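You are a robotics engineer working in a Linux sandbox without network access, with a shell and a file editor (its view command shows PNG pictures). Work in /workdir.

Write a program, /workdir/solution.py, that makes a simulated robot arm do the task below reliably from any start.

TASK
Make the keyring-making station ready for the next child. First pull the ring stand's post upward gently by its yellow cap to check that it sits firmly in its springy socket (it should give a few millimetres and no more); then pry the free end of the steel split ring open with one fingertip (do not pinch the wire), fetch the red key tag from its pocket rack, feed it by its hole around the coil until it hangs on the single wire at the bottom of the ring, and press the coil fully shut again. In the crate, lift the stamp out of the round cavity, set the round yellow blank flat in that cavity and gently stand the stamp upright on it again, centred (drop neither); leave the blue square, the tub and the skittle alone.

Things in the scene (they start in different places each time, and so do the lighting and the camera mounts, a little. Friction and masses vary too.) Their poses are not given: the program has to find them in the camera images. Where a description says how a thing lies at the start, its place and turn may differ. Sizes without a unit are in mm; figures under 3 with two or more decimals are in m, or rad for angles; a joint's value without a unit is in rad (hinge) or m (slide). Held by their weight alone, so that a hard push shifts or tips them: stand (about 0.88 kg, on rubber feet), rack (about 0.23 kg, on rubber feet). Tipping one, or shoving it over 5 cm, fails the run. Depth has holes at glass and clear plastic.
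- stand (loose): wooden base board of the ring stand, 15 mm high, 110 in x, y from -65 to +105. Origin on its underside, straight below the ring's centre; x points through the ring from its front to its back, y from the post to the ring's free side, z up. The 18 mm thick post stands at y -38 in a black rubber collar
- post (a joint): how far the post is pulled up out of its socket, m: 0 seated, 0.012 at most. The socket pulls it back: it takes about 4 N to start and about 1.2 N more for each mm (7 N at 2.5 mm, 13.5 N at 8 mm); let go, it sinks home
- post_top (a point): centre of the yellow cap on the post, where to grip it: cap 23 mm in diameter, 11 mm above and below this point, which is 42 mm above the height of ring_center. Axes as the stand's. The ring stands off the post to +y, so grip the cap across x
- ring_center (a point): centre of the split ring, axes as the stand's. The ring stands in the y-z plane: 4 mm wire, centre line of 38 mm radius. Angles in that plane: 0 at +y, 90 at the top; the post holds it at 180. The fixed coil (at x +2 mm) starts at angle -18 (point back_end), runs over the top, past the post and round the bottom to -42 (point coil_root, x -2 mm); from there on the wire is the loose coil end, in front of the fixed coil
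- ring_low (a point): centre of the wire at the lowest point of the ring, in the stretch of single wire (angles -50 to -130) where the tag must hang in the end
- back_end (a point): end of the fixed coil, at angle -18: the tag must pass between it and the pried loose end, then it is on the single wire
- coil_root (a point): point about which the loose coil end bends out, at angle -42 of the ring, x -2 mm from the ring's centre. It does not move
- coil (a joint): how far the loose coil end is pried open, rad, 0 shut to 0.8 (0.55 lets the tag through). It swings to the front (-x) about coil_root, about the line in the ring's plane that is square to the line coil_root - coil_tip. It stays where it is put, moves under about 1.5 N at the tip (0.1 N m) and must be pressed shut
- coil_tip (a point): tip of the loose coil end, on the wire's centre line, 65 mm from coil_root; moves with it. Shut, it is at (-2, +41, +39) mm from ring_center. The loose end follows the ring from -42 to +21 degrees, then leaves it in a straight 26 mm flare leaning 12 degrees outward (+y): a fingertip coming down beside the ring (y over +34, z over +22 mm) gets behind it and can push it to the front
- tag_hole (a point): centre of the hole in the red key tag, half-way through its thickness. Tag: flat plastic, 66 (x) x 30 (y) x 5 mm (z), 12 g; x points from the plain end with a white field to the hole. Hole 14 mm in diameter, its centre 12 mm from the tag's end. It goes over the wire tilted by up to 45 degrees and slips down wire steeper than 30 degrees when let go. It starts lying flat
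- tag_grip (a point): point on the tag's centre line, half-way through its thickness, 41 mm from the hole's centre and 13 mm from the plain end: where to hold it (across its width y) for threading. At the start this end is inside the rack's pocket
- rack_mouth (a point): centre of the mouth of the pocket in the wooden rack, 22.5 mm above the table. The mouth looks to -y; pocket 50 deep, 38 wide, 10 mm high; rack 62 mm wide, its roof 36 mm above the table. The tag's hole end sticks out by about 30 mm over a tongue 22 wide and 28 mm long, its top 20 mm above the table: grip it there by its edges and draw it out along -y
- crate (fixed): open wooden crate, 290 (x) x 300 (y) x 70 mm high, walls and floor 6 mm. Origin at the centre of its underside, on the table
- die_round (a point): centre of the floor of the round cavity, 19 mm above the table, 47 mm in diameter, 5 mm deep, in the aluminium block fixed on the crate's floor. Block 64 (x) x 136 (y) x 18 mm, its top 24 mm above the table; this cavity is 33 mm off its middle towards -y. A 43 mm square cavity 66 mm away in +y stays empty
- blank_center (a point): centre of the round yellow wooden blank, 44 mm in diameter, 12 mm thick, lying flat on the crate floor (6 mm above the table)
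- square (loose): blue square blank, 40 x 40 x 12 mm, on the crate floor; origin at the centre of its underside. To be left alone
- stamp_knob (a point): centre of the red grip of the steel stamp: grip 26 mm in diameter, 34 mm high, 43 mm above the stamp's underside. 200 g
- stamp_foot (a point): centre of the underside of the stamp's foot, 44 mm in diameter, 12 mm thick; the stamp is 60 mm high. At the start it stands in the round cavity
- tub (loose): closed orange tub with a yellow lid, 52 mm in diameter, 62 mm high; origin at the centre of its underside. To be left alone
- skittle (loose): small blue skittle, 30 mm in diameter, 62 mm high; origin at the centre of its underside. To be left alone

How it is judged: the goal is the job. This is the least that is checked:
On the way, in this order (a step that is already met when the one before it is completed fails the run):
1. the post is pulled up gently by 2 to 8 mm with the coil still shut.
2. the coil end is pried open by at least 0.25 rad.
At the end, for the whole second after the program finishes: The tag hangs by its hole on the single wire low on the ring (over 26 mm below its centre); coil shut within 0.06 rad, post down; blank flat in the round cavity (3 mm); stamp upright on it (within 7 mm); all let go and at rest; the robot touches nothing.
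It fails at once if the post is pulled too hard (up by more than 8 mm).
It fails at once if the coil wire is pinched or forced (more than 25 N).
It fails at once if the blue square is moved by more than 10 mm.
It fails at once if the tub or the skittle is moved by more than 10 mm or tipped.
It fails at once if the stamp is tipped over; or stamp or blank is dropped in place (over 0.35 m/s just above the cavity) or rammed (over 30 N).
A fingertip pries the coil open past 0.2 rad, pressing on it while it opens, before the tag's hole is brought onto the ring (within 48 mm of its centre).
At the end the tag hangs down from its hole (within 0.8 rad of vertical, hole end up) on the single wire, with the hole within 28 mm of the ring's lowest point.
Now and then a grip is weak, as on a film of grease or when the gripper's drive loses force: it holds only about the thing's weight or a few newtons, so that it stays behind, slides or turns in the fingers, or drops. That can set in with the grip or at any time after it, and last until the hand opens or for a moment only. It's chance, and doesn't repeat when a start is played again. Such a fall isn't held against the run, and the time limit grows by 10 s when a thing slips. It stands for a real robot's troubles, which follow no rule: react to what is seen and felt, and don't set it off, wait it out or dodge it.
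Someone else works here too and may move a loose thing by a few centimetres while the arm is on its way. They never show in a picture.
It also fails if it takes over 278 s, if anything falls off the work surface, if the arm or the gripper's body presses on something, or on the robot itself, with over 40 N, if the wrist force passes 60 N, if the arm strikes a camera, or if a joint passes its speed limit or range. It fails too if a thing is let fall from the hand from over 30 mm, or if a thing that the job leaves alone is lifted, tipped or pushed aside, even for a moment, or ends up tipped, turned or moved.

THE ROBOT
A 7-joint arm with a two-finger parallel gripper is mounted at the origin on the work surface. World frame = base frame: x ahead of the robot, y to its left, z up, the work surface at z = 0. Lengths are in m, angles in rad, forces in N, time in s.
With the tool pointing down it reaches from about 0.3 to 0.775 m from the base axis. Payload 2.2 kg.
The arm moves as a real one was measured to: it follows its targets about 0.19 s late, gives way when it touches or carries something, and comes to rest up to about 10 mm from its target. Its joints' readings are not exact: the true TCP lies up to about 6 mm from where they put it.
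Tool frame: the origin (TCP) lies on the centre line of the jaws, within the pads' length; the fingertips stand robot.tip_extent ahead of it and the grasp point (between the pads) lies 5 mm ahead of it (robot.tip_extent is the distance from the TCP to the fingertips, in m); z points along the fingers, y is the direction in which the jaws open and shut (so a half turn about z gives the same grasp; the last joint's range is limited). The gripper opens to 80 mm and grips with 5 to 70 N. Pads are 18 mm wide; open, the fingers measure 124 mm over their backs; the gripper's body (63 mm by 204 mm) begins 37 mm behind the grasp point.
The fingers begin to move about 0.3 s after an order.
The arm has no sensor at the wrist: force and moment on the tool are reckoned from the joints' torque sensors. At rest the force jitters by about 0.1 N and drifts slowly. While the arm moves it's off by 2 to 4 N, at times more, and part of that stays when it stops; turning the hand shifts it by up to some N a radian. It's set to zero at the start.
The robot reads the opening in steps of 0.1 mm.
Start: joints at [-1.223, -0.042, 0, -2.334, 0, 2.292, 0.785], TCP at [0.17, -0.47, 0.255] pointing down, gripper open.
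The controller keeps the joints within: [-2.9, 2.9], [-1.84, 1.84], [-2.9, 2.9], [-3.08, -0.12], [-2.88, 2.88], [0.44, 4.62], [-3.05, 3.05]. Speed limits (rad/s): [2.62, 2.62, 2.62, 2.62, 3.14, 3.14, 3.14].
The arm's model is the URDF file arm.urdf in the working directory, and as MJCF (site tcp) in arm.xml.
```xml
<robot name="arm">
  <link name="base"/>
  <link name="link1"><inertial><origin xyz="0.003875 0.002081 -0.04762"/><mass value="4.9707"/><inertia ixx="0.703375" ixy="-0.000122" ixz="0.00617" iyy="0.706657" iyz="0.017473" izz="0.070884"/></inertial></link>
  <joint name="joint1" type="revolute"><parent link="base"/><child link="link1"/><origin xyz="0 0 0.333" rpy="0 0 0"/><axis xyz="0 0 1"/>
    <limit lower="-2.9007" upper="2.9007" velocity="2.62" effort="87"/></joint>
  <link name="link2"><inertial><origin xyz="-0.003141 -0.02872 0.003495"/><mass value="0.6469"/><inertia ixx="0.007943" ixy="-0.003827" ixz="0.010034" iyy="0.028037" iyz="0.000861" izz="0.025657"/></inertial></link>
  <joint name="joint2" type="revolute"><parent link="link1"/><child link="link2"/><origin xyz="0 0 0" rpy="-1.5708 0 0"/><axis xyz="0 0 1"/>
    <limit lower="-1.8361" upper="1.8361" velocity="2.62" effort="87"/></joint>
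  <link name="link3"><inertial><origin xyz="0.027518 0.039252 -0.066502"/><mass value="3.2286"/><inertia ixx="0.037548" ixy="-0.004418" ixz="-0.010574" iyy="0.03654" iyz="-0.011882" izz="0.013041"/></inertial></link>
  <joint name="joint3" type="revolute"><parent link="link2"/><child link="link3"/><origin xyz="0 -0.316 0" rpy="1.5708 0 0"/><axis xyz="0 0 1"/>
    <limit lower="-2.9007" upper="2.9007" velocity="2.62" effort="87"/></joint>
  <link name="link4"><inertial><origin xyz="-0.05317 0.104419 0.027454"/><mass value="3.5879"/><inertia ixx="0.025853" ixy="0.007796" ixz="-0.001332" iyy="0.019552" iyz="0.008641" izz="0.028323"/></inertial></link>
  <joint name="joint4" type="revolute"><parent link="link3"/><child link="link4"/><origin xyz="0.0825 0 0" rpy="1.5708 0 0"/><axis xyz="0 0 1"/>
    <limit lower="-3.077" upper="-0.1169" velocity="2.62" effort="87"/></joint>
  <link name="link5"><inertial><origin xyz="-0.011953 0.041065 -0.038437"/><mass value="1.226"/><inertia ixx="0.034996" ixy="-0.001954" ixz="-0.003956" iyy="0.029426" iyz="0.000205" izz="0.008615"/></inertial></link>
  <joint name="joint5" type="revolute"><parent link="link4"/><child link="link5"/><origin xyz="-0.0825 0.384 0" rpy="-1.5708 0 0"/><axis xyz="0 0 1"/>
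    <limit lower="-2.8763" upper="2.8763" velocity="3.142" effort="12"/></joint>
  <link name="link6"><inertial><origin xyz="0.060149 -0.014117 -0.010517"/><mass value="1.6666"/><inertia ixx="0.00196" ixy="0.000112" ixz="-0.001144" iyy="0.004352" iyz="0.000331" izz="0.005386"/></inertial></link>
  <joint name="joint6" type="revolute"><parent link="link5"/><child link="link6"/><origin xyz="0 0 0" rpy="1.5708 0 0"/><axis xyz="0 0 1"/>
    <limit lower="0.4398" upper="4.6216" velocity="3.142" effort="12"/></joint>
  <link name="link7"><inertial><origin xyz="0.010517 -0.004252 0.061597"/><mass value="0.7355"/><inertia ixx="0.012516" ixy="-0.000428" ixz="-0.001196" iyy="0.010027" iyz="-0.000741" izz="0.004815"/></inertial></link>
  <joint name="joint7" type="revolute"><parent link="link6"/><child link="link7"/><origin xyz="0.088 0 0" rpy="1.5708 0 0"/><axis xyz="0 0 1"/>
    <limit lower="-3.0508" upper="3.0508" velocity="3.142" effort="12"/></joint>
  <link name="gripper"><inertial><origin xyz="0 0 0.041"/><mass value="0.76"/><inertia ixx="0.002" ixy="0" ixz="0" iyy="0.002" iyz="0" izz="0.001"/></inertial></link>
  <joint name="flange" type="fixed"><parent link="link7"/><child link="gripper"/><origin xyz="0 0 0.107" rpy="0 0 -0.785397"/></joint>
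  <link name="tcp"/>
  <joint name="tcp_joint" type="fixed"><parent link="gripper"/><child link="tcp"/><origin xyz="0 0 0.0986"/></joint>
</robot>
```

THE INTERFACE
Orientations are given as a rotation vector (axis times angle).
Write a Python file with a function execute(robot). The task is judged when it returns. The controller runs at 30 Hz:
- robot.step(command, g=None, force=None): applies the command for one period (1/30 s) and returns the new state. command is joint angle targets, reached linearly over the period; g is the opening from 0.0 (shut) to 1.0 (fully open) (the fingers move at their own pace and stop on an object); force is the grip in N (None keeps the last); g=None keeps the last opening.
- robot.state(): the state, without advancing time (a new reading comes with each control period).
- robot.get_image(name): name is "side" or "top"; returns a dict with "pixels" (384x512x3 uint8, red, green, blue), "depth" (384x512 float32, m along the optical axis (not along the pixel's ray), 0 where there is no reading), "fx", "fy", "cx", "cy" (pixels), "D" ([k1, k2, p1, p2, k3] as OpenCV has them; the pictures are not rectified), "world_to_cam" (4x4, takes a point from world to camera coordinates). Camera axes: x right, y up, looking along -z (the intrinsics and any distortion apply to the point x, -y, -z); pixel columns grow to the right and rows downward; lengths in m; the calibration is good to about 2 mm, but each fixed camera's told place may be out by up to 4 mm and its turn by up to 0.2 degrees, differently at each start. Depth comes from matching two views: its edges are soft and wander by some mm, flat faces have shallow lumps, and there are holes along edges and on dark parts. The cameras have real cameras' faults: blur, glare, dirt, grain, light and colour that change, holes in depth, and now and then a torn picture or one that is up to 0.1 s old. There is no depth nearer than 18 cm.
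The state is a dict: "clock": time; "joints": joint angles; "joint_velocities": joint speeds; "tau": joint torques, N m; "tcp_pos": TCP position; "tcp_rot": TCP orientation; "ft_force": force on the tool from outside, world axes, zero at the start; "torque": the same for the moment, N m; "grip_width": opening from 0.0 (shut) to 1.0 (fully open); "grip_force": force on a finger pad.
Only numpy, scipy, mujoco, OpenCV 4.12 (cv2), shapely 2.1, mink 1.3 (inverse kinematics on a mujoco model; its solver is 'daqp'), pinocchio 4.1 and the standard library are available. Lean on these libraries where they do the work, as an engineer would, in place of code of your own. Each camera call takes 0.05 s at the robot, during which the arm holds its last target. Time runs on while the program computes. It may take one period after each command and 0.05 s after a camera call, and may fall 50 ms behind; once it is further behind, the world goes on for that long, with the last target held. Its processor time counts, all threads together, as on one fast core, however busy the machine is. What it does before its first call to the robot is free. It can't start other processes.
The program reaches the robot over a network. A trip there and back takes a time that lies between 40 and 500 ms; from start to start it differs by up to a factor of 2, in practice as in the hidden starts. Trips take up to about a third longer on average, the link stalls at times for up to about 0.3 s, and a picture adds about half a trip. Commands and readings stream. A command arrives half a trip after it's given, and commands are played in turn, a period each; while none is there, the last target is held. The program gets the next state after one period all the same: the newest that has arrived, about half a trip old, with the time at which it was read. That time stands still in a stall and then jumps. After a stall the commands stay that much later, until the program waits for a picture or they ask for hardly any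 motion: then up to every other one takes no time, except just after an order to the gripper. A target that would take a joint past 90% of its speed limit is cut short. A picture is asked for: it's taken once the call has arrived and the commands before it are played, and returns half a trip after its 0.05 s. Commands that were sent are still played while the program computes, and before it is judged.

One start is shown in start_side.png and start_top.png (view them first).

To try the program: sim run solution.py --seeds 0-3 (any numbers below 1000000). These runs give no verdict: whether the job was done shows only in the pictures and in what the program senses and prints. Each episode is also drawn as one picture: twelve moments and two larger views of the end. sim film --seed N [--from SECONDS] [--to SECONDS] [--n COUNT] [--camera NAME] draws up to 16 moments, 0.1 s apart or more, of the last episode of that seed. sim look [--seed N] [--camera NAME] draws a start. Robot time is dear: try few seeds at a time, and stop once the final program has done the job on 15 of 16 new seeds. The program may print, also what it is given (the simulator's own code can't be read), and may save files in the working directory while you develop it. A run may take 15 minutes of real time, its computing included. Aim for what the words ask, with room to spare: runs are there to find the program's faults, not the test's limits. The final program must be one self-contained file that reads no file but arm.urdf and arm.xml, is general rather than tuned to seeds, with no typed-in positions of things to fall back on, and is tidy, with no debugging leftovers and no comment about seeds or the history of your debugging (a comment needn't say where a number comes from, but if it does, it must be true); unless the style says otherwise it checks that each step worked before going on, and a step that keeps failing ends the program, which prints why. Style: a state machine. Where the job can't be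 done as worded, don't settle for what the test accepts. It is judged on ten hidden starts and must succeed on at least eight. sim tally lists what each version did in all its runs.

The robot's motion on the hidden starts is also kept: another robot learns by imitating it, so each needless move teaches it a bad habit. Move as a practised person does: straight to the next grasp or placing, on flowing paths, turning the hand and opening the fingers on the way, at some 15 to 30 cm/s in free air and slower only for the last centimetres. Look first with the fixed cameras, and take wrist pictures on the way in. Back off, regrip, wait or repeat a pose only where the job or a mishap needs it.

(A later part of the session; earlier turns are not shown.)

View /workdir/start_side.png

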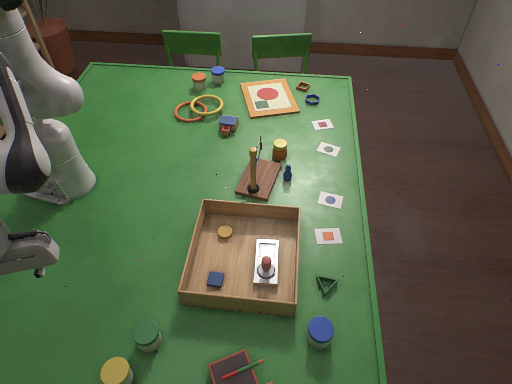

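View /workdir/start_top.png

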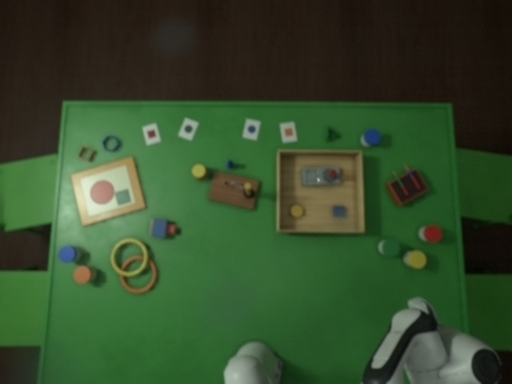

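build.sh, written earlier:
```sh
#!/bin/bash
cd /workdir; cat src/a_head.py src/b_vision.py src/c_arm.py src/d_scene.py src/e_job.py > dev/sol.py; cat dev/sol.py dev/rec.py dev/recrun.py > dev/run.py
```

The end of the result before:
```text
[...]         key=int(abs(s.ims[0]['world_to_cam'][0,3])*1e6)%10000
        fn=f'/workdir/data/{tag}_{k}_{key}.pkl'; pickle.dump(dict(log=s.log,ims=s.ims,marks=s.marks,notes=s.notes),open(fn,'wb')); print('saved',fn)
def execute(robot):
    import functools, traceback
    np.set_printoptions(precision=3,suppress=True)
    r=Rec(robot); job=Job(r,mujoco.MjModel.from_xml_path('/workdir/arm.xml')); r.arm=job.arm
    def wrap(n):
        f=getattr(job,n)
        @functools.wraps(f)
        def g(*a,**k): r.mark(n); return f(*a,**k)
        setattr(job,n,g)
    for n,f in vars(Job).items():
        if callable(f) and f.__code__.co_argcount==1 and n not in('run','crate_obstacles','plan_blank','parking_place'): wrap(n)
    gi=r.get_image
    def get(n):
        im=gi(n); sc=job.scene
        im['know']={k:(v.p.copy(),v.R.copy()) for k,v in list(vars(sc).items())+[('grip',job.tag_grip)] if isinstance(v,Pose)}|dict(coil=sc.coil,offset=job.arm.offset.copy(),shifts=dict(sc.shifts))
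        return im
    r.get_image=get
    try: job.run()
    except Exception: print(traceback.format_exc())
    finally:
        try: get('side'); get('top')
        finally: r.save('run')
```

```bash
cd /workdir; export OMP_NUM_THREADS=1 OPENBLAS_NUM_THREADS=1; dev/build.sh; time sim run dev/run.py --seeds 0; cat dev/u.py dev/p.py dev/t1.py
```

```text
seed 0: stopped at 0.00 s: the program stopped with an error, or used up its computing time (0.0 s)
  peaks (forces smoothed over 0.04 s; joint_speed as a share of its limit): {'wrist_N': 0.0, 'joint_speed': 0.0}
  printed:
    Traceback (most recent call last):
      File "/workdir/dev/run.py", line 1365, in execute
        if callable(f) and f.__code__.co_argcount==1 and n not in('run','crate_obstacles','plan_blank','parking_place'): wrap(n)
                           ^^^^^^^^^^
    AttributeError: 'staticmethod' object has no attribute '__code__'. Did you mean: '__call__'?
1 run
import pickle,cv2,numpy as np,sys
def Kof(im): return np.array([[im['fx'],0,im['cx']],[0,im['fy'],im['cy']],[0,0,1]])
def proj(im,P):
    P=np.atleast_2d(np.asarray(P,float)); c=P@im['world_to_cam'][:3,:3].T+im['world_to_cam'][:3,3]
    c=c*[1,-1,-1]
    return cv2.projectPoints(c,np.zeros(3),np.zeros(3),Kof(im),im['D'])[0][:,0]
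def cloud(im,d=None):
    d=im['depth'] if d is None else d
    v,u=np.mgrid[:384,:512]
    n=cv2.undistortPoints(np.stack([u,v],-1).reshape(-1,1,2).astype(np.float64),Kof(im),im['D']).reshape(384,512,2)
    c=np.dstack([n[...,0],-n[...,1],-np.ones((384,512))])*d[...,None]
    T=np.linalg.inv(im['world_to_cam'])
    P=c@T[:3,:3].T+T[:3,3]; P[d==0]=np.nan
    return P
def zoom(im,P,r=50,f=5,px=None):
    u,v=proj(im,P)[0].round().astype(int)
    px=im['pixels'] if px is None else px
    c=cv2.getRectSubPix(px,(2*r,2*r),(u-.5,v-.5))
    return cv2.resize(c[...,::-1],None,fx=f,fy=f,interpolation=cv2.INTER_CUBIC)
import mujoco
_m=mujoco.MjModel.from_xml_path('/workdir/arm.xml'); _d=mujoco.MjData(_m)
def fk(q):
    _d.qpos[:]=q; mujoco.mj_kinematics(_m,_d); return _d.site_xpos[0].copy(),_d.site_xmat[0].reshape(3,3).copy()
def jac(q):
    _d.qpos[:]=q; mujoco.mj_kinematics(_m,_d); mujoco.mj_comPos(_m,_d); J=np.zeros((6,7)); mujoco.mj_jacSite(_m,_d,J[:3],J[3:],0); return J
def plot(panels,fn='dev/all.png',W=1900,H=190,marks=()):
    cols=[(0,0,220),(0,150,0),(220,0,0),(0,160,200),(200,0,200),(150,150,0),(0,0,0)]
    out=[]
    for name,t,Y in panels:
        Y=np.asarray(Y,float).reshape(len(t),-1); t=np.asarray(t); im=np.full((H,W,3),255,np.uint8)
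        lo,hi=np.nanmin(Y),np.nanmax(Y); hi+=1e-9
        X=lambda t_:(50+(t_-t[0])/(t[-1]-t[0])*(W-60)); Yp=lambda y:H-8-(y-lo)/(hi-lo)*(H-16)
        st=10**np.floor(np.log10((hi-lo)/2)); st*=(1 if (hi-lo)/st<8 else 2 if (hi-lo)/st<14 else 5)
        for y in np.arange(np.ceil(lo/st)*st,hi,st):
            cv2.line(im,(50,int(Yp(y))),(W,int(Yp(y))),(220,220,220)); cv2.putText(im,f'{y:.4g}' if abs(y)>1e-9 else '0',(0,int(Yp(y))+4),0,.4,(0,0,0))
        dt=1 if t[-1]-t[0]<45 else 5
        for x in np.arange(np.ceil(t[0]/dt)*dt,t[-1],dt):
            cv2.line(im,(int(X(x)),0),(int(X(x)),H),(220,220,220)); cv2.putText(im,f'{x:.0f}',(int(X(x)),H-2),0,.35,(0,0,0))
        for x,s in marks:
            if t[0]<=x<=t[-1]: cv2.line(im,(int(X(x)),0),(int(X(x)),H),(120,120,255)); cv2.putText(im,s,(int(X(x)),24),0,.4,(0,0,160))
        for k in range(Y.shape[1]):
            cv2.polylines(im,[np.c_[X(t),Yp(Y[:,k])].astype(np.int32)],False,cols[k%7],1,cv2.LINE_AA)
        cv2.putText(im,name,(60,12),0,.5,(0,0,0)); im[-1]=0; out.append(im)
    cv2.imwrite(fn,np.vstack(out))
import sys,glob; sys.path.insert(0,'dev')
from u import *
D=pickle.load(open(sys.argv[1],'rb')); log=D['log']; t=np.arange(len(log))/30
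a,b=(float(sys.argv[2]),float(sys.argv[3])) if len(sys.argv)>2 else (0,1e9); k=(t>=a)&(t<=b)
S=[l[2] for l in log]; E=np.array([l[3] for l in log]); P=np.array([s['tcp_pos'] for s in S]); F=np.array([s['ft_force'] for s in S]); c=np.median(P[k],0); W=float(sys.argv[4]) if len(sys.argv)>4 else 1e9
pan=[('xyz'[j]+' meas/target',t,np.clip((np.c_[P[:,j],E[:,j]]-c[j])*1e3,-W,W)+c[j]*1e3) for j in range(3)]+[('err',t,np.clip(E[:,3:6]*1e3,-6,6)),('rot err',t,np.clip(E[:,6:9]*1e3,-30,30)),('F, push z',t,np.c_[F,E[:,14]]),('width',t,[[l[1]*80,l[2]['grip_width']*80,l[2]['grip_force']] for l in log])]
plot([(n,t[k],np.array(y)[k]) for n,_,y in pan],H=230,marks=[(i/30,s) for i,s in D['marks']])
import sys,time; sys.path.insert(0,'dev')
import pickle
exec(open('src/a_head.py').read()+open('src/b_vision.py').read())
np.set_printoptions(precision=2,suppress=True,linewidth=170)
def overlay(view,shape,c,r=50,f=5):
    u,v=view.project(c)[0].round().astype(int)
    im=cv2.resize(cv2.getRectSubPix(view.rgb,(2*r,2*r),(u-.5,v-.5))[...,::-1].clip(0,255).astype(np.uint8),None,fx=f,fy=f,interpolation=cv2.INTER_CUBIC)
    for n,p in shape:
        h=cv2.convexHull(((view.project(p)-[u-r,v-r]+.5)*f-.5).astype(np.float32))
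        cv2.polylines(im,[(h*16).astype(np.int32)],True,(255,0,255),1,cv2.LINE_AA,4)
    return im
if __name__=='__main__':
  tiles=[]
  for k in range(6):
    o=pickle.load(open(f'data/cap{k}.pkl','rb'))
    t=time.process_time()
    s,tp=View('side',o[0]),View('top',o[1])
    m=Map(tp,np.array([[0,0,.3],[.05,-.2,.65],[.15,-.4,.55],[.17,-.47,.35]]))
    crate,sc=search_crate(m); l=np.abs(m.local(crate)); inc=np.all(l<CRATE_HALF-.025,2); out=np.any(l>CRATE_HALF,2)
    R=[(crate,sc),search_stand(m),search_rack(m,out),search_die(m,crate,inc),search_stamp(m,inc)]
    ld=m.local(R[3][0]); R.append(search_blank(m,inc&~rectangle((-50,50),(-55,120))(ld[...,0]*1e3,ld[...,1]*1e3)))
    print(k,time.process_time()-t,*[f'\n   {p.p[:2]*1000} {np.degrees(p.yaw):.0f} s={c:.2f}' for p,c in R])
    sh=placed(R[0][0],CRATE)+placed(R[1][0],stand_shape(0))+placed(R[2][0],RACK)+placed(R[3][0],DIE)+placed(R[4][0].moved(.019*Z),STAMP)+placed(R[5][0].moved(.006*Z),BLANK)
    tiles.append(overlay(tp,sh,[.55,0,0],130,2.5))
  cv2.imwrite('dev/all.png',np.vstack([np.hstack(tiles[:3]),np.hstack(tiles[3:])]))

real	0m0.832s
user	0m0.019s
sys	0m0.008s
```

```bash
cd /workdir; export OMP_NUM_THREADS=1 OPENBLAS_NUM_THREADS=1; sed -i "s/if callable(f) and f.__code__/if hasattr(f,'__code__') and f.__code__/" dev/recrun.py; dev/build.sh; time sim run dev/run.py --seeds 0
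```

```text
seed 0: ran (88.45 s, 1.62 s of it while the program computed)
  peaks (forces smoothed over 0.04 s; joint_speed as a share of its limit): {'wrist_N': 33.72, 'joint_speed': 0.9}
  printed:
    The post gives 3.7 mm at about 8 N.
    coil 0.7510369431486661 0.12012413550344225
    tag [-2.456 -5.737  0.235] [0.    0.022 0.   ] [np.float64(0.3595640364595989), np.float64(0.5582940121067506)]
    coil (np.float64(0.7436339918836096), np.float64(0.1754383024136993))
    coil 0.19476087966481503 0.08835677975202438
    blank 0.007032089 46.0 0.007032089 0.0136221545 95.0
    park 0.02083069458603859 [ 0.085 -0.11   0.006]
    stamp down 0.45004615144310367
    blank 0.007032089 46.0 0.007032089 0.0136221545 95.0
    blank down [ 0.183  2.102 -0.424]
    stamp down -0.2504131059859749
    The station is ready.
    saved /workdir/data/run_0_9817.pkl
seed 0 drawn, picture: /workdir/pics/film_15_0.png
1 run

real	1m15.719s
user	0m0.019s
sys	0m0.011s
```

View /workdir/pics/film_15_0.png

```bash
cd /workdir; export OMP_NUM_THREADS=1 OPENBLAS_NUM_THREADS=1; python dev/p.py data/run_0_9817.pkl; sim tally | tail -20
```

View /workdir/dev/all.png

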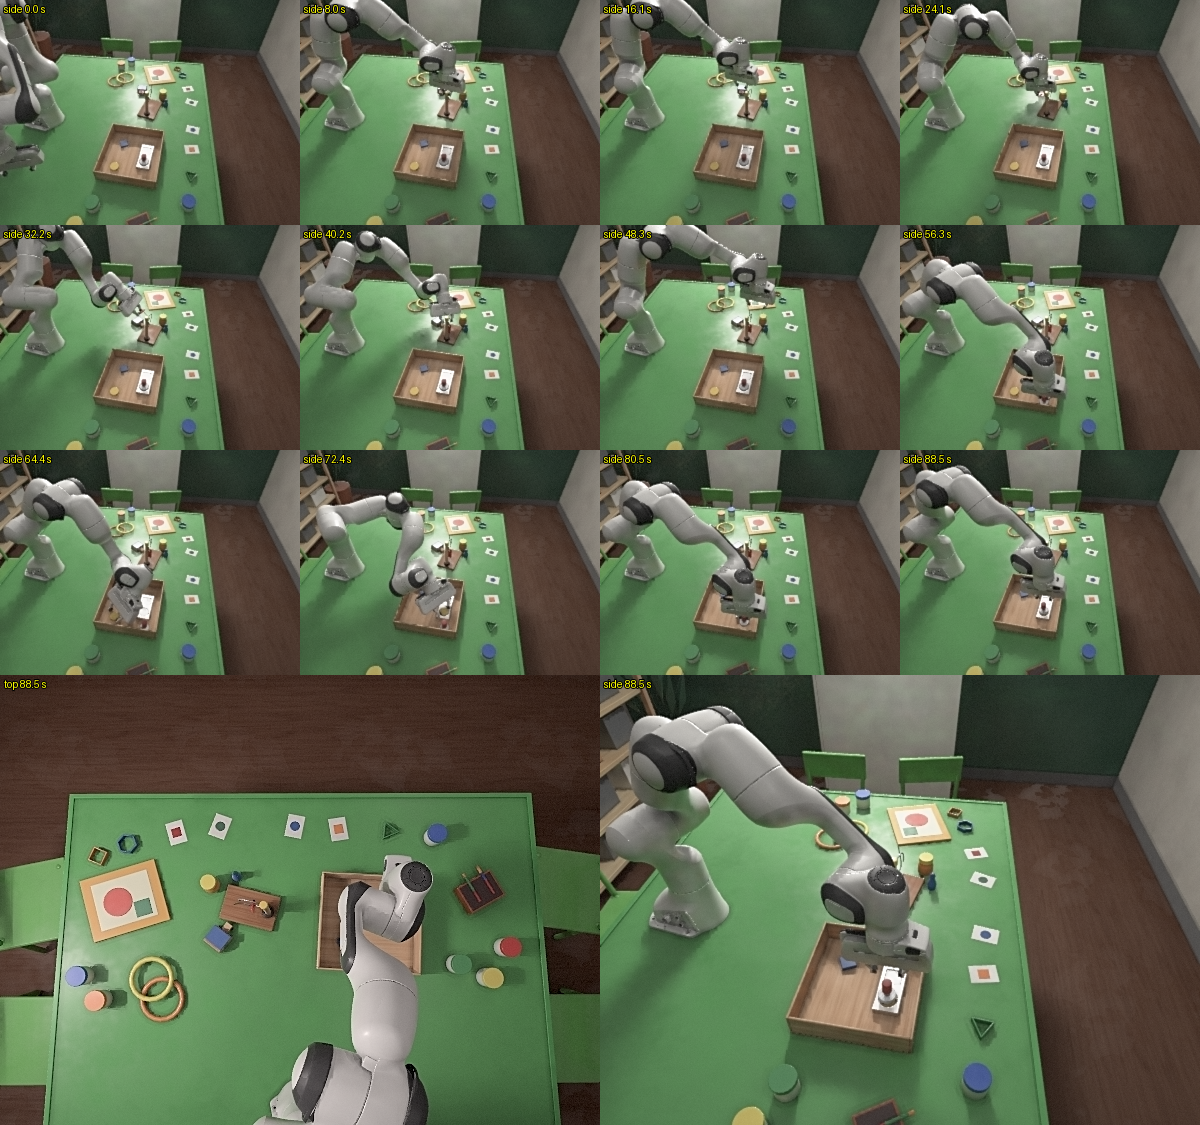

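```text
version 1, dev/cap.py: 6 runs, on seeds 0-5; peak wrist force 0 N, highest fall 0 mm, largest shift of a thing to be left alone 0 mm
version 2, dev/ident.py: 2 runs, on seeds 0,3; peak wrist force 2 N, highest fall 0 mm, largest shift of a thing to be left alone 0 mm
version 3, dev/cal.py: 1 runs, on seeds 0; peak wrist force 14 N, highest fall 0 mm, largest shift of a thing to be left alone 0 mm
version 4, dev/cal.py: 1 runs, on seeds 1; peak wrist force 2 N, highest fall 0 mm, largest shift of a thing to be left alone 0 mm
version 5, dev/cal.py: 3 runs, on seeds 1-3; peak wrist force 4 N, highest fall 0 mm, largest shift of a thing to be left alone 0 mm
version 6, dev/run.py: 1 runs, on seeds 0; peak wrist force 0 N, highest fall 0 mm, largest shift of a thing to be left alone 0 mm
version 7, dev/run.py: 1 runs, on seeds 0; peak wrist force 34 N, highest fall 34 mm, largest shift of a thing to be left alone 80 mm
The program as it stands hasn't run.
```

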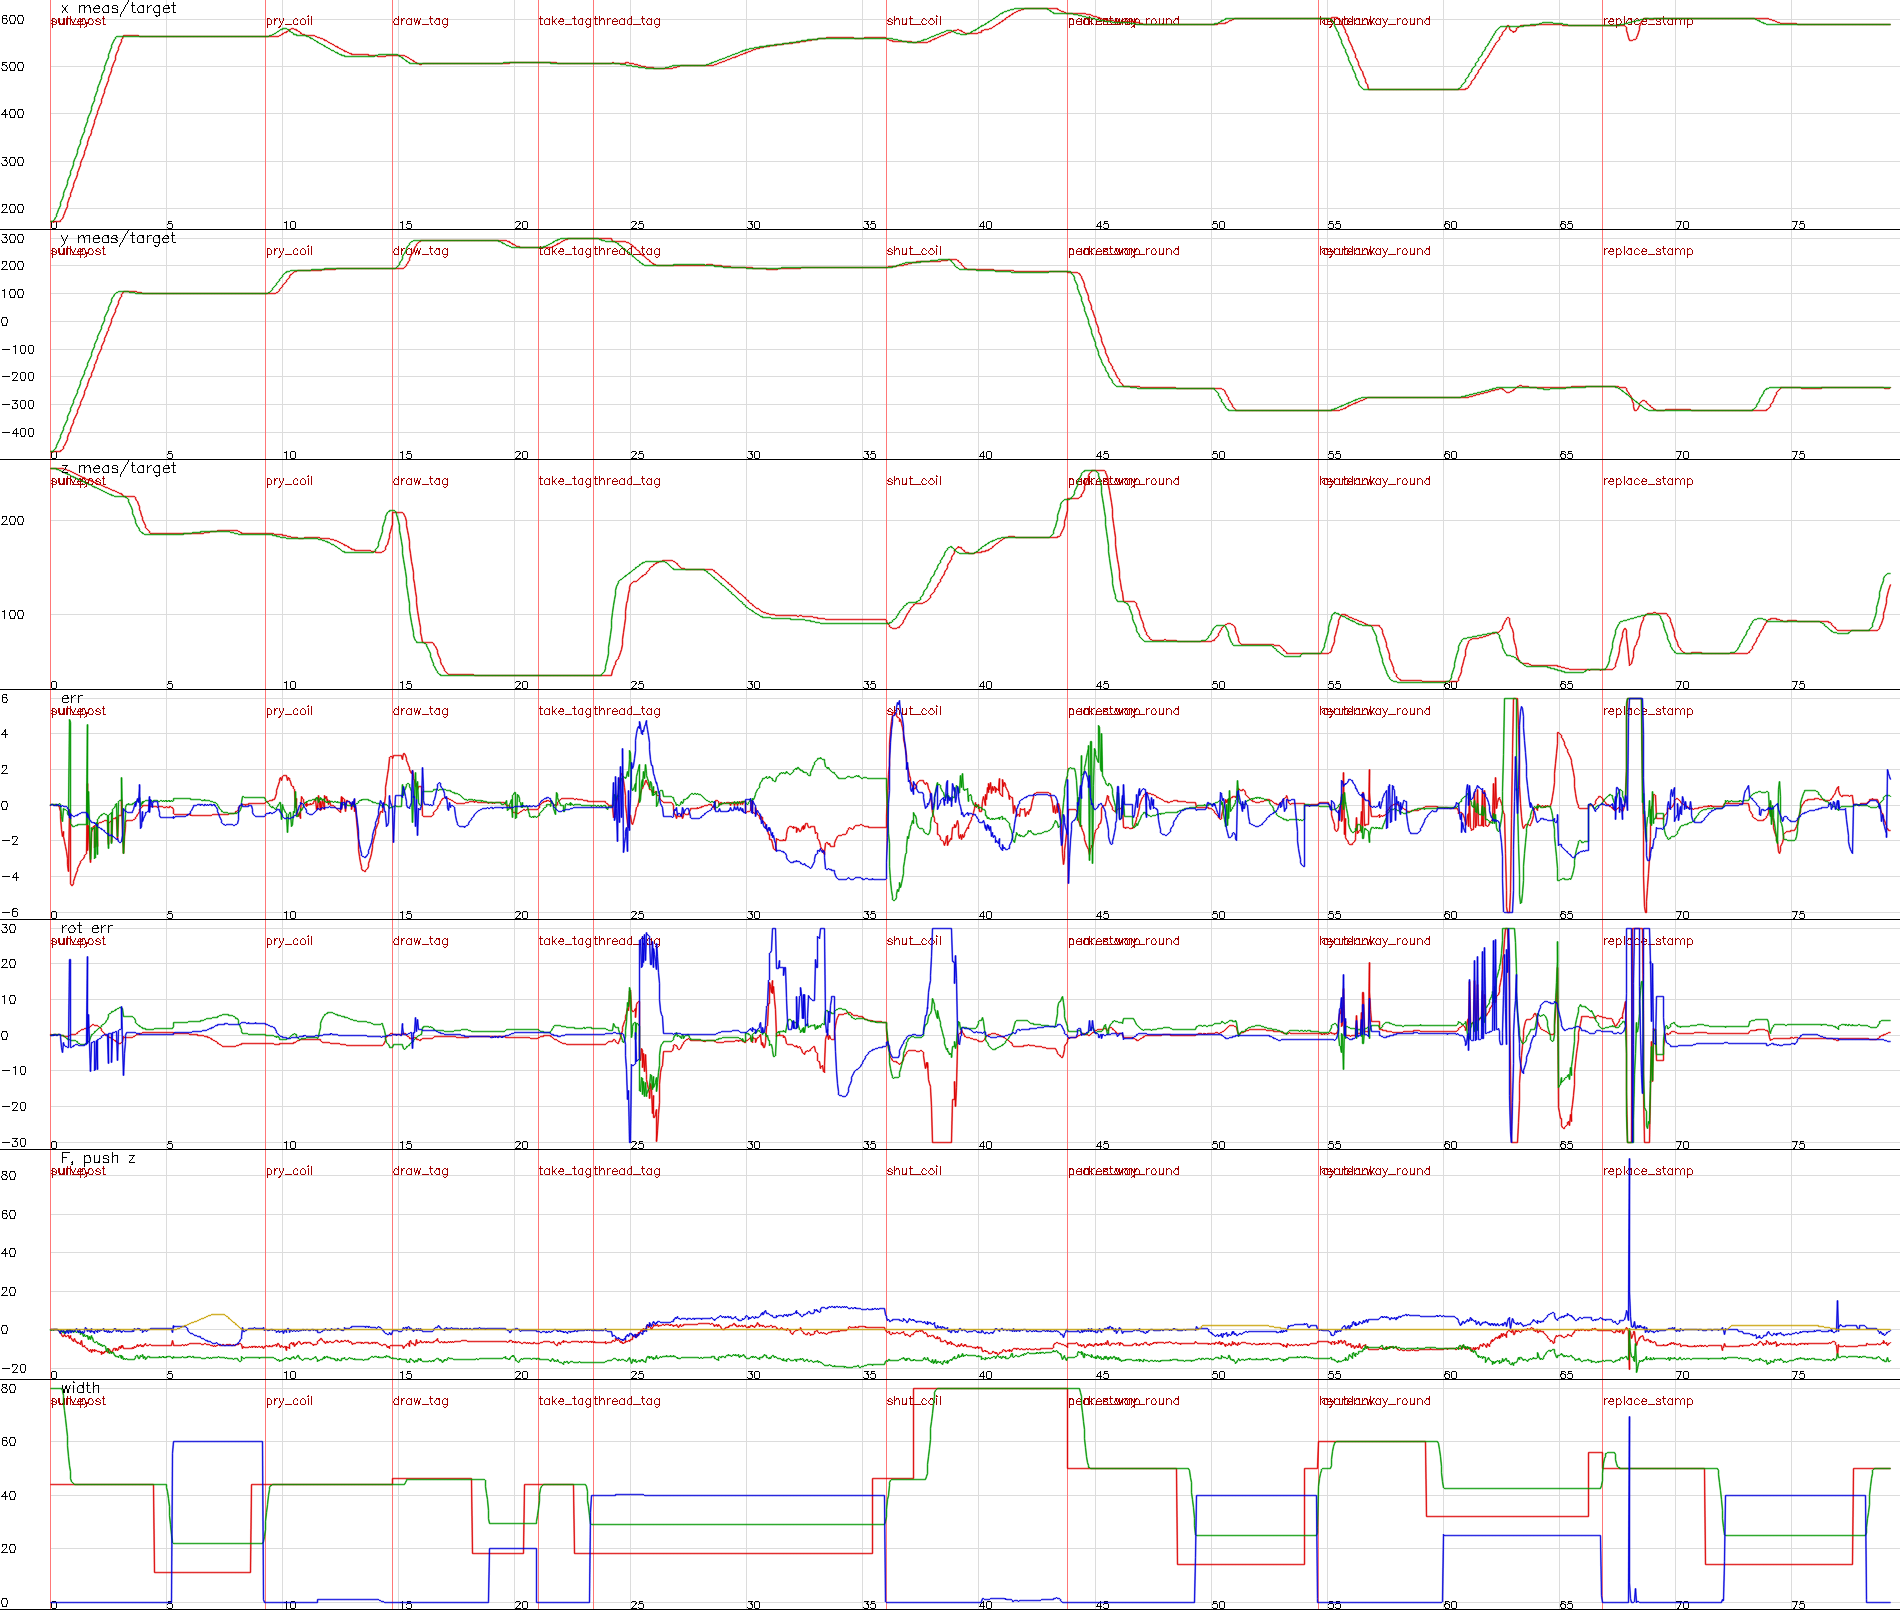

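```bash
cd /workdir; export OMP_NUM_THREADS=1 OPENBLAS_NUM_THREADS=1; cat > dev/s.py <<'E'
import sys; sys.path.insert(0,'dev')
from u import *
# s.py pkl what r f [indices]
D=pickle.load(open(sys.argv[1],'rb')); ims=D['ims']; what=sys.argv[2]; r=int(sys.argv[3]); f=float(sys.argv[4])
kn=[im['know'] for im in ims if what in im['know']][0][what][0]
if what=='stand': kn=kn+[0,.02,-.02]
idx=[int(i) for i in sys.argv[5].split(',')] if len(sys.argv)>5 else range(len(ims))
T=[]
for i in idx:
    im=ims[i]; z=zoom(im,kn,r,f); m=[s for k,s in D['marks'] if k<=im['k']][-1]
    cv2.putText(z,f"{i} {im['name']} {im['k']/30:.1f} {m}",(3,14),0,.5,(0,255,255)); T.append(z)
n=max(1,1900//T[0].shape[1]); T+=[T[0]*0]*(-len(T)%n)
cv2.imwrite('dev/all.png',np.vstack([np.hstack(T[i:i+n]) for i in range(0,len(T),n)]))
E
python dev/s.py data/run_0_9817.pkl stand 52 4.5
```

View /workdir/dev/all.png

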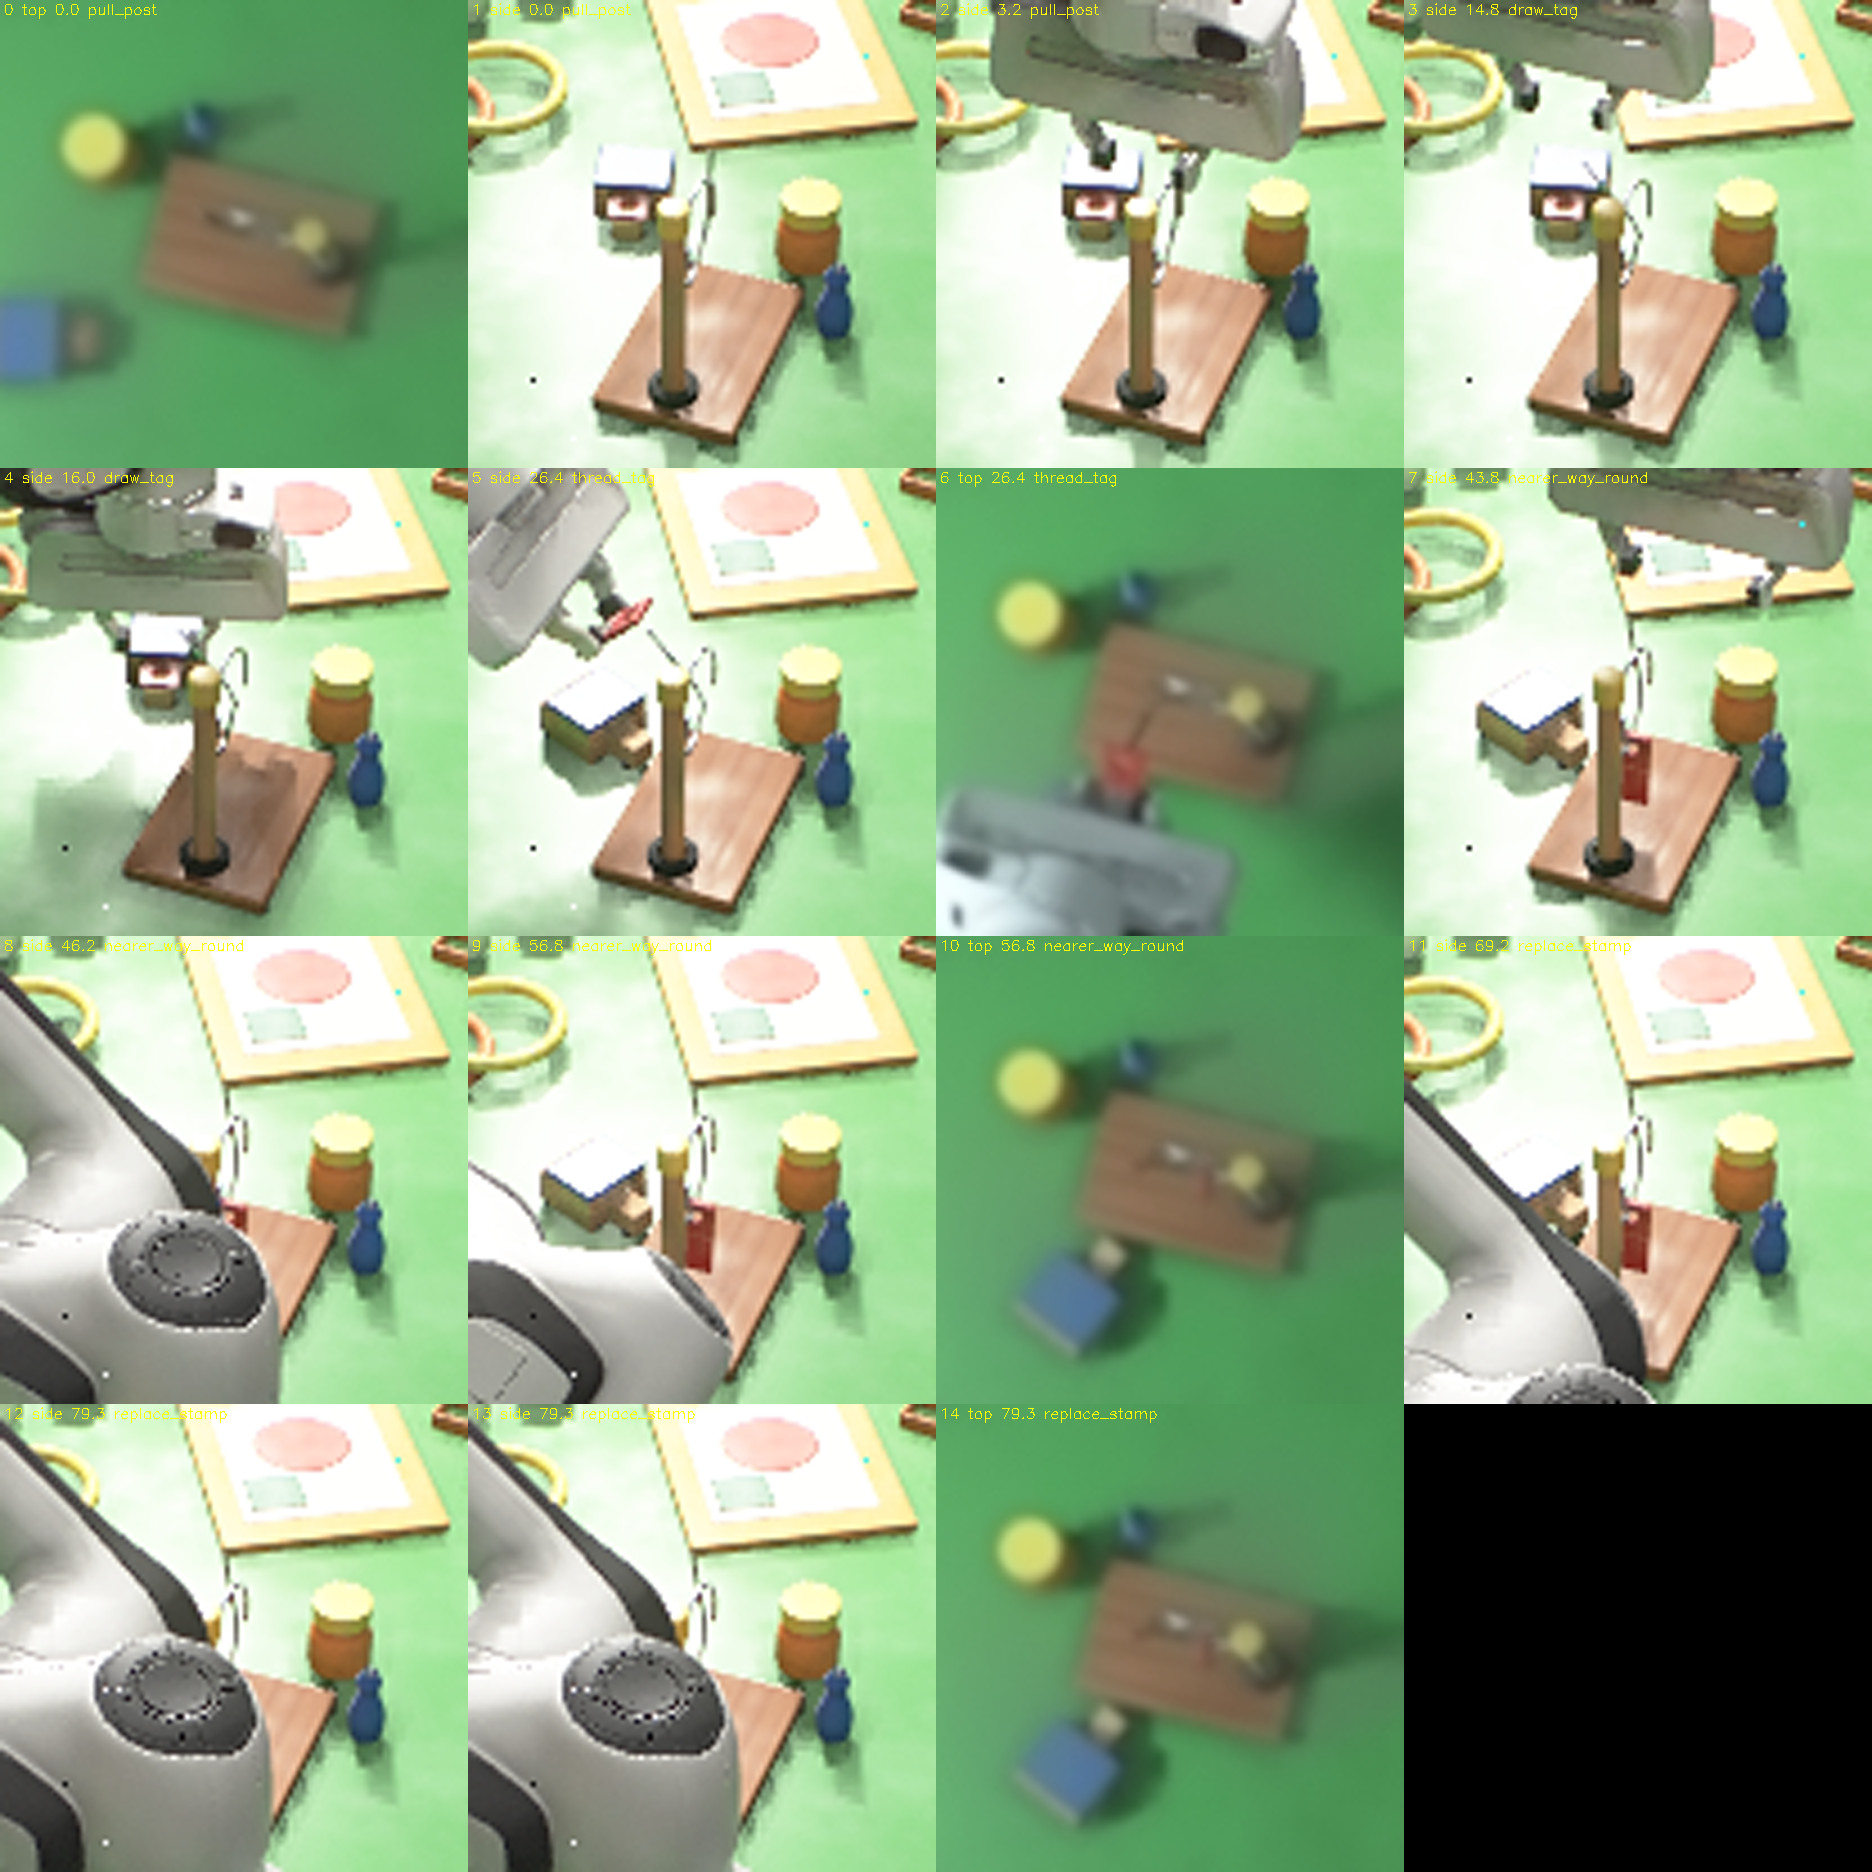

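```bash
cd /workdir; export OMP_NUM_THREADS=1 OPENBLAS_NUM_THREADS=1; cat > dev/q.py <<'E'
import sys; sys.path.insert(0,'dev')
import pickle
exec(open('dev/sol.py').read())
from u import plot
np.set_printoptions(precision=1,suppress=True,linewidth=170)
D=pickle.load(open(sys.argv[1],'rb')); log=D['log']; t=np.arange(len(log))/30
a,b=float(sys.argv[3]),float(sys.argv[4]); k=np.flatnonzero((t>=a)&(t<=b))
fr=[im['know'][sys.argv[2]] for im in D['ims'] if sys.argv[2] in im['know'] and im['k']<=k[0]+1] or [im['know'][sys.argv[2]] for im in D['ims'] if sys.argv[2] in im['know']][:1]
Fr=Pose(*fr[-1])
S=[l[2] for l in log]; E=np.array([l[3] for l in log]); P=Fr.inv()(np.array([s['tcp_pos'] for s in S])+E[:,9:12]); T=Fr.inv()(E[:,:3]+E[:,9:12]); F=np.array([s['ft_force'] for s in S])@Fr.R
pan=[('xyz'[j]+' meas/target',t,np.c_[P[:,j],T[:,j]]*1e3) for j in range(3)]+[('err',t,np.clip(E[:,3:6]@Fr.R*1e3,-8,8)),('F',t,np.clip(F-F[k[0]],-15,15)),('pad',t,[[min(l[2]['grip_force'],3)] for l in log]),('width',t,[[l[1]*80,l[2]['grip_width']*80] for l in log]),('qd',t,[s['joint_velocities'] for s in S]),('q',t,[s['joints'] for s in S])]
plot([(n,t[k],np.array(y)[k]) for n,_,y in pan],H=190,marks=[(i/30,s) for i,s in D['marks']])
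for im in D['ims']:
    if a<=im['k']/30<=b: print(im['name'],im['k']/30,im['know']['offset']*1e3,im['know']['coil'])
E
python dev/q.py data/run_0_9817.pkl stand 18 44; python - <<'E'
import pickle,numpy as np
np.set_printoptions(precision=1,suppress=True,linewidth=170)
D=pickle.load(open('/workdir/data/run_0_9817.pkl','rb'))
for im in D['ims']:
    k=im['know']; print(im['name'],im['k'],k['offset']*1e3,{n:v*1e3 for n,v in k['shifts'].items()}, (k['rack'][1].T@(k['tag'][0]-k['rack'][0]))*1e3 if 'rack' in k else '', k.get('grip',[np.zeros(3)])[0]*1e3)
E
```

View /workdir/dev/all.png

```text
side 26.366666666666667 [-1.2  4.9 -2.7] 0.7510369431486661
top 26.366666666666667 [-1.2  4.9 -2.7] 0.7510369431486661
side 43.833333333333336 [-2.6 -0.6 -2.7] 0.7510369431486661
top 0 [-0.  -0.  -2.7] {}  [0. 0. 0.]
side 0 [-0.  -0.  -2.7] {}  [0. 0. 0.]
side 95 [-0.  -0.  -2.7] {'ring': array([-4.8, -2.6, -2.2]), 'crate': array([-5. , -2.2, -1.7])} [  0.6 -21.3  22.5] [0. 0. 0.]
side 443 [ 0.4  6.1 -2.7] {'ring': array([-4.8, -2.6, -2.2]), 'crate': array([-5. , -2.2, -1.7])} [  0.6 -21.3  22.5] [0. 0. 0.]
side 481 [ 0.4  6.1 -2.7] {'ring': array([-4.8, -2.6, -2.2]), 'crate': array([-5. , -2.2, -1.7])} [  0.6 -21.3  22.5] [0. 0. 0.]
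side 791 [-1.2  4.9 -2.7] {'ring': array([-4.8, -2.6, -2.2]), 'crate': array([-5. , -2.2, -1.7])} [  0.9 -47.2  22.3] [-33.8   0.   10.8]
top 791 [-1.2  4.9 -2.7] {'ring': array([-4.8, -2.6, -2.2]), 'crate': array([-5. , -2.2, -1.7])} [  0.9 -47.2  22.3] [-33.8   0.   10.8]
side 1315 [-2.6 -0.6 -2.7] {'ring': array([-4.8, -2.6, -2.2]), 'crate': array([-5. , -2.2, -1.7])} [  0.9 -47.2  22.3] [-36.3  -0.   11. ]
side 1387 [-2.6 -0.6 -2.7] {'ring': array([-4.8, -2.6, -2.2]), 'crate': array([-5. , -2.2, -1.7])} [  0.9 -47.2  22.3] [-36.3  -0.   11. ]
side 1703 [ 1.4  5.  -2.7] {'ring': array([-4.8, -2.6, -2.2]), 'crate': array([-5. , -2.2, -1.7])} [  0.9 -47.2  22.3] [-36.3  -0.   11. ]
top 1703 [ 1.4  5.  -2.7] {'ring': array([-4.8, -2.6, -2.2]), 'crate': array([-5. , -2.2, -1.7])} [  0.9 -47.2  22.3] [-36.3  -0.   11. ]
side 2075 [ 1.4  5.  -2.7] {'ring': array([-4.8, -2.6, -2.2]), 'crate': array([-5. , -2.2, -1.7])} [  0.9 -47.2  22.3] [-36.3  -0.   11. ]
side 2378 [ 1.7  4.2 -2.7] {'ring': array([-4.8, -2.6, -2.2]), 'crate': array([-5. , -2.2, -1.7])} [  0.9 -47.2  22.3] [-36.3  -0.   11. ]
side 2378 [ 1.7  4.2 -2.7] {'ring': array([-4.8, -2.6, -2.2]), 'crate': array([-5. , -2.2, -1.7])} [  0.9 -47.2  22.3] [-36.3  -0.   11. ]
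top 2378 [ 1.7  4.2 -2.7] {'ring': array([-4.8, -2.6, -2.2]), 'crate': array([-5. , -2.2, -1.7])} [  0.9 -47.2  22.3] [-36.3  -0.   11. ]
```

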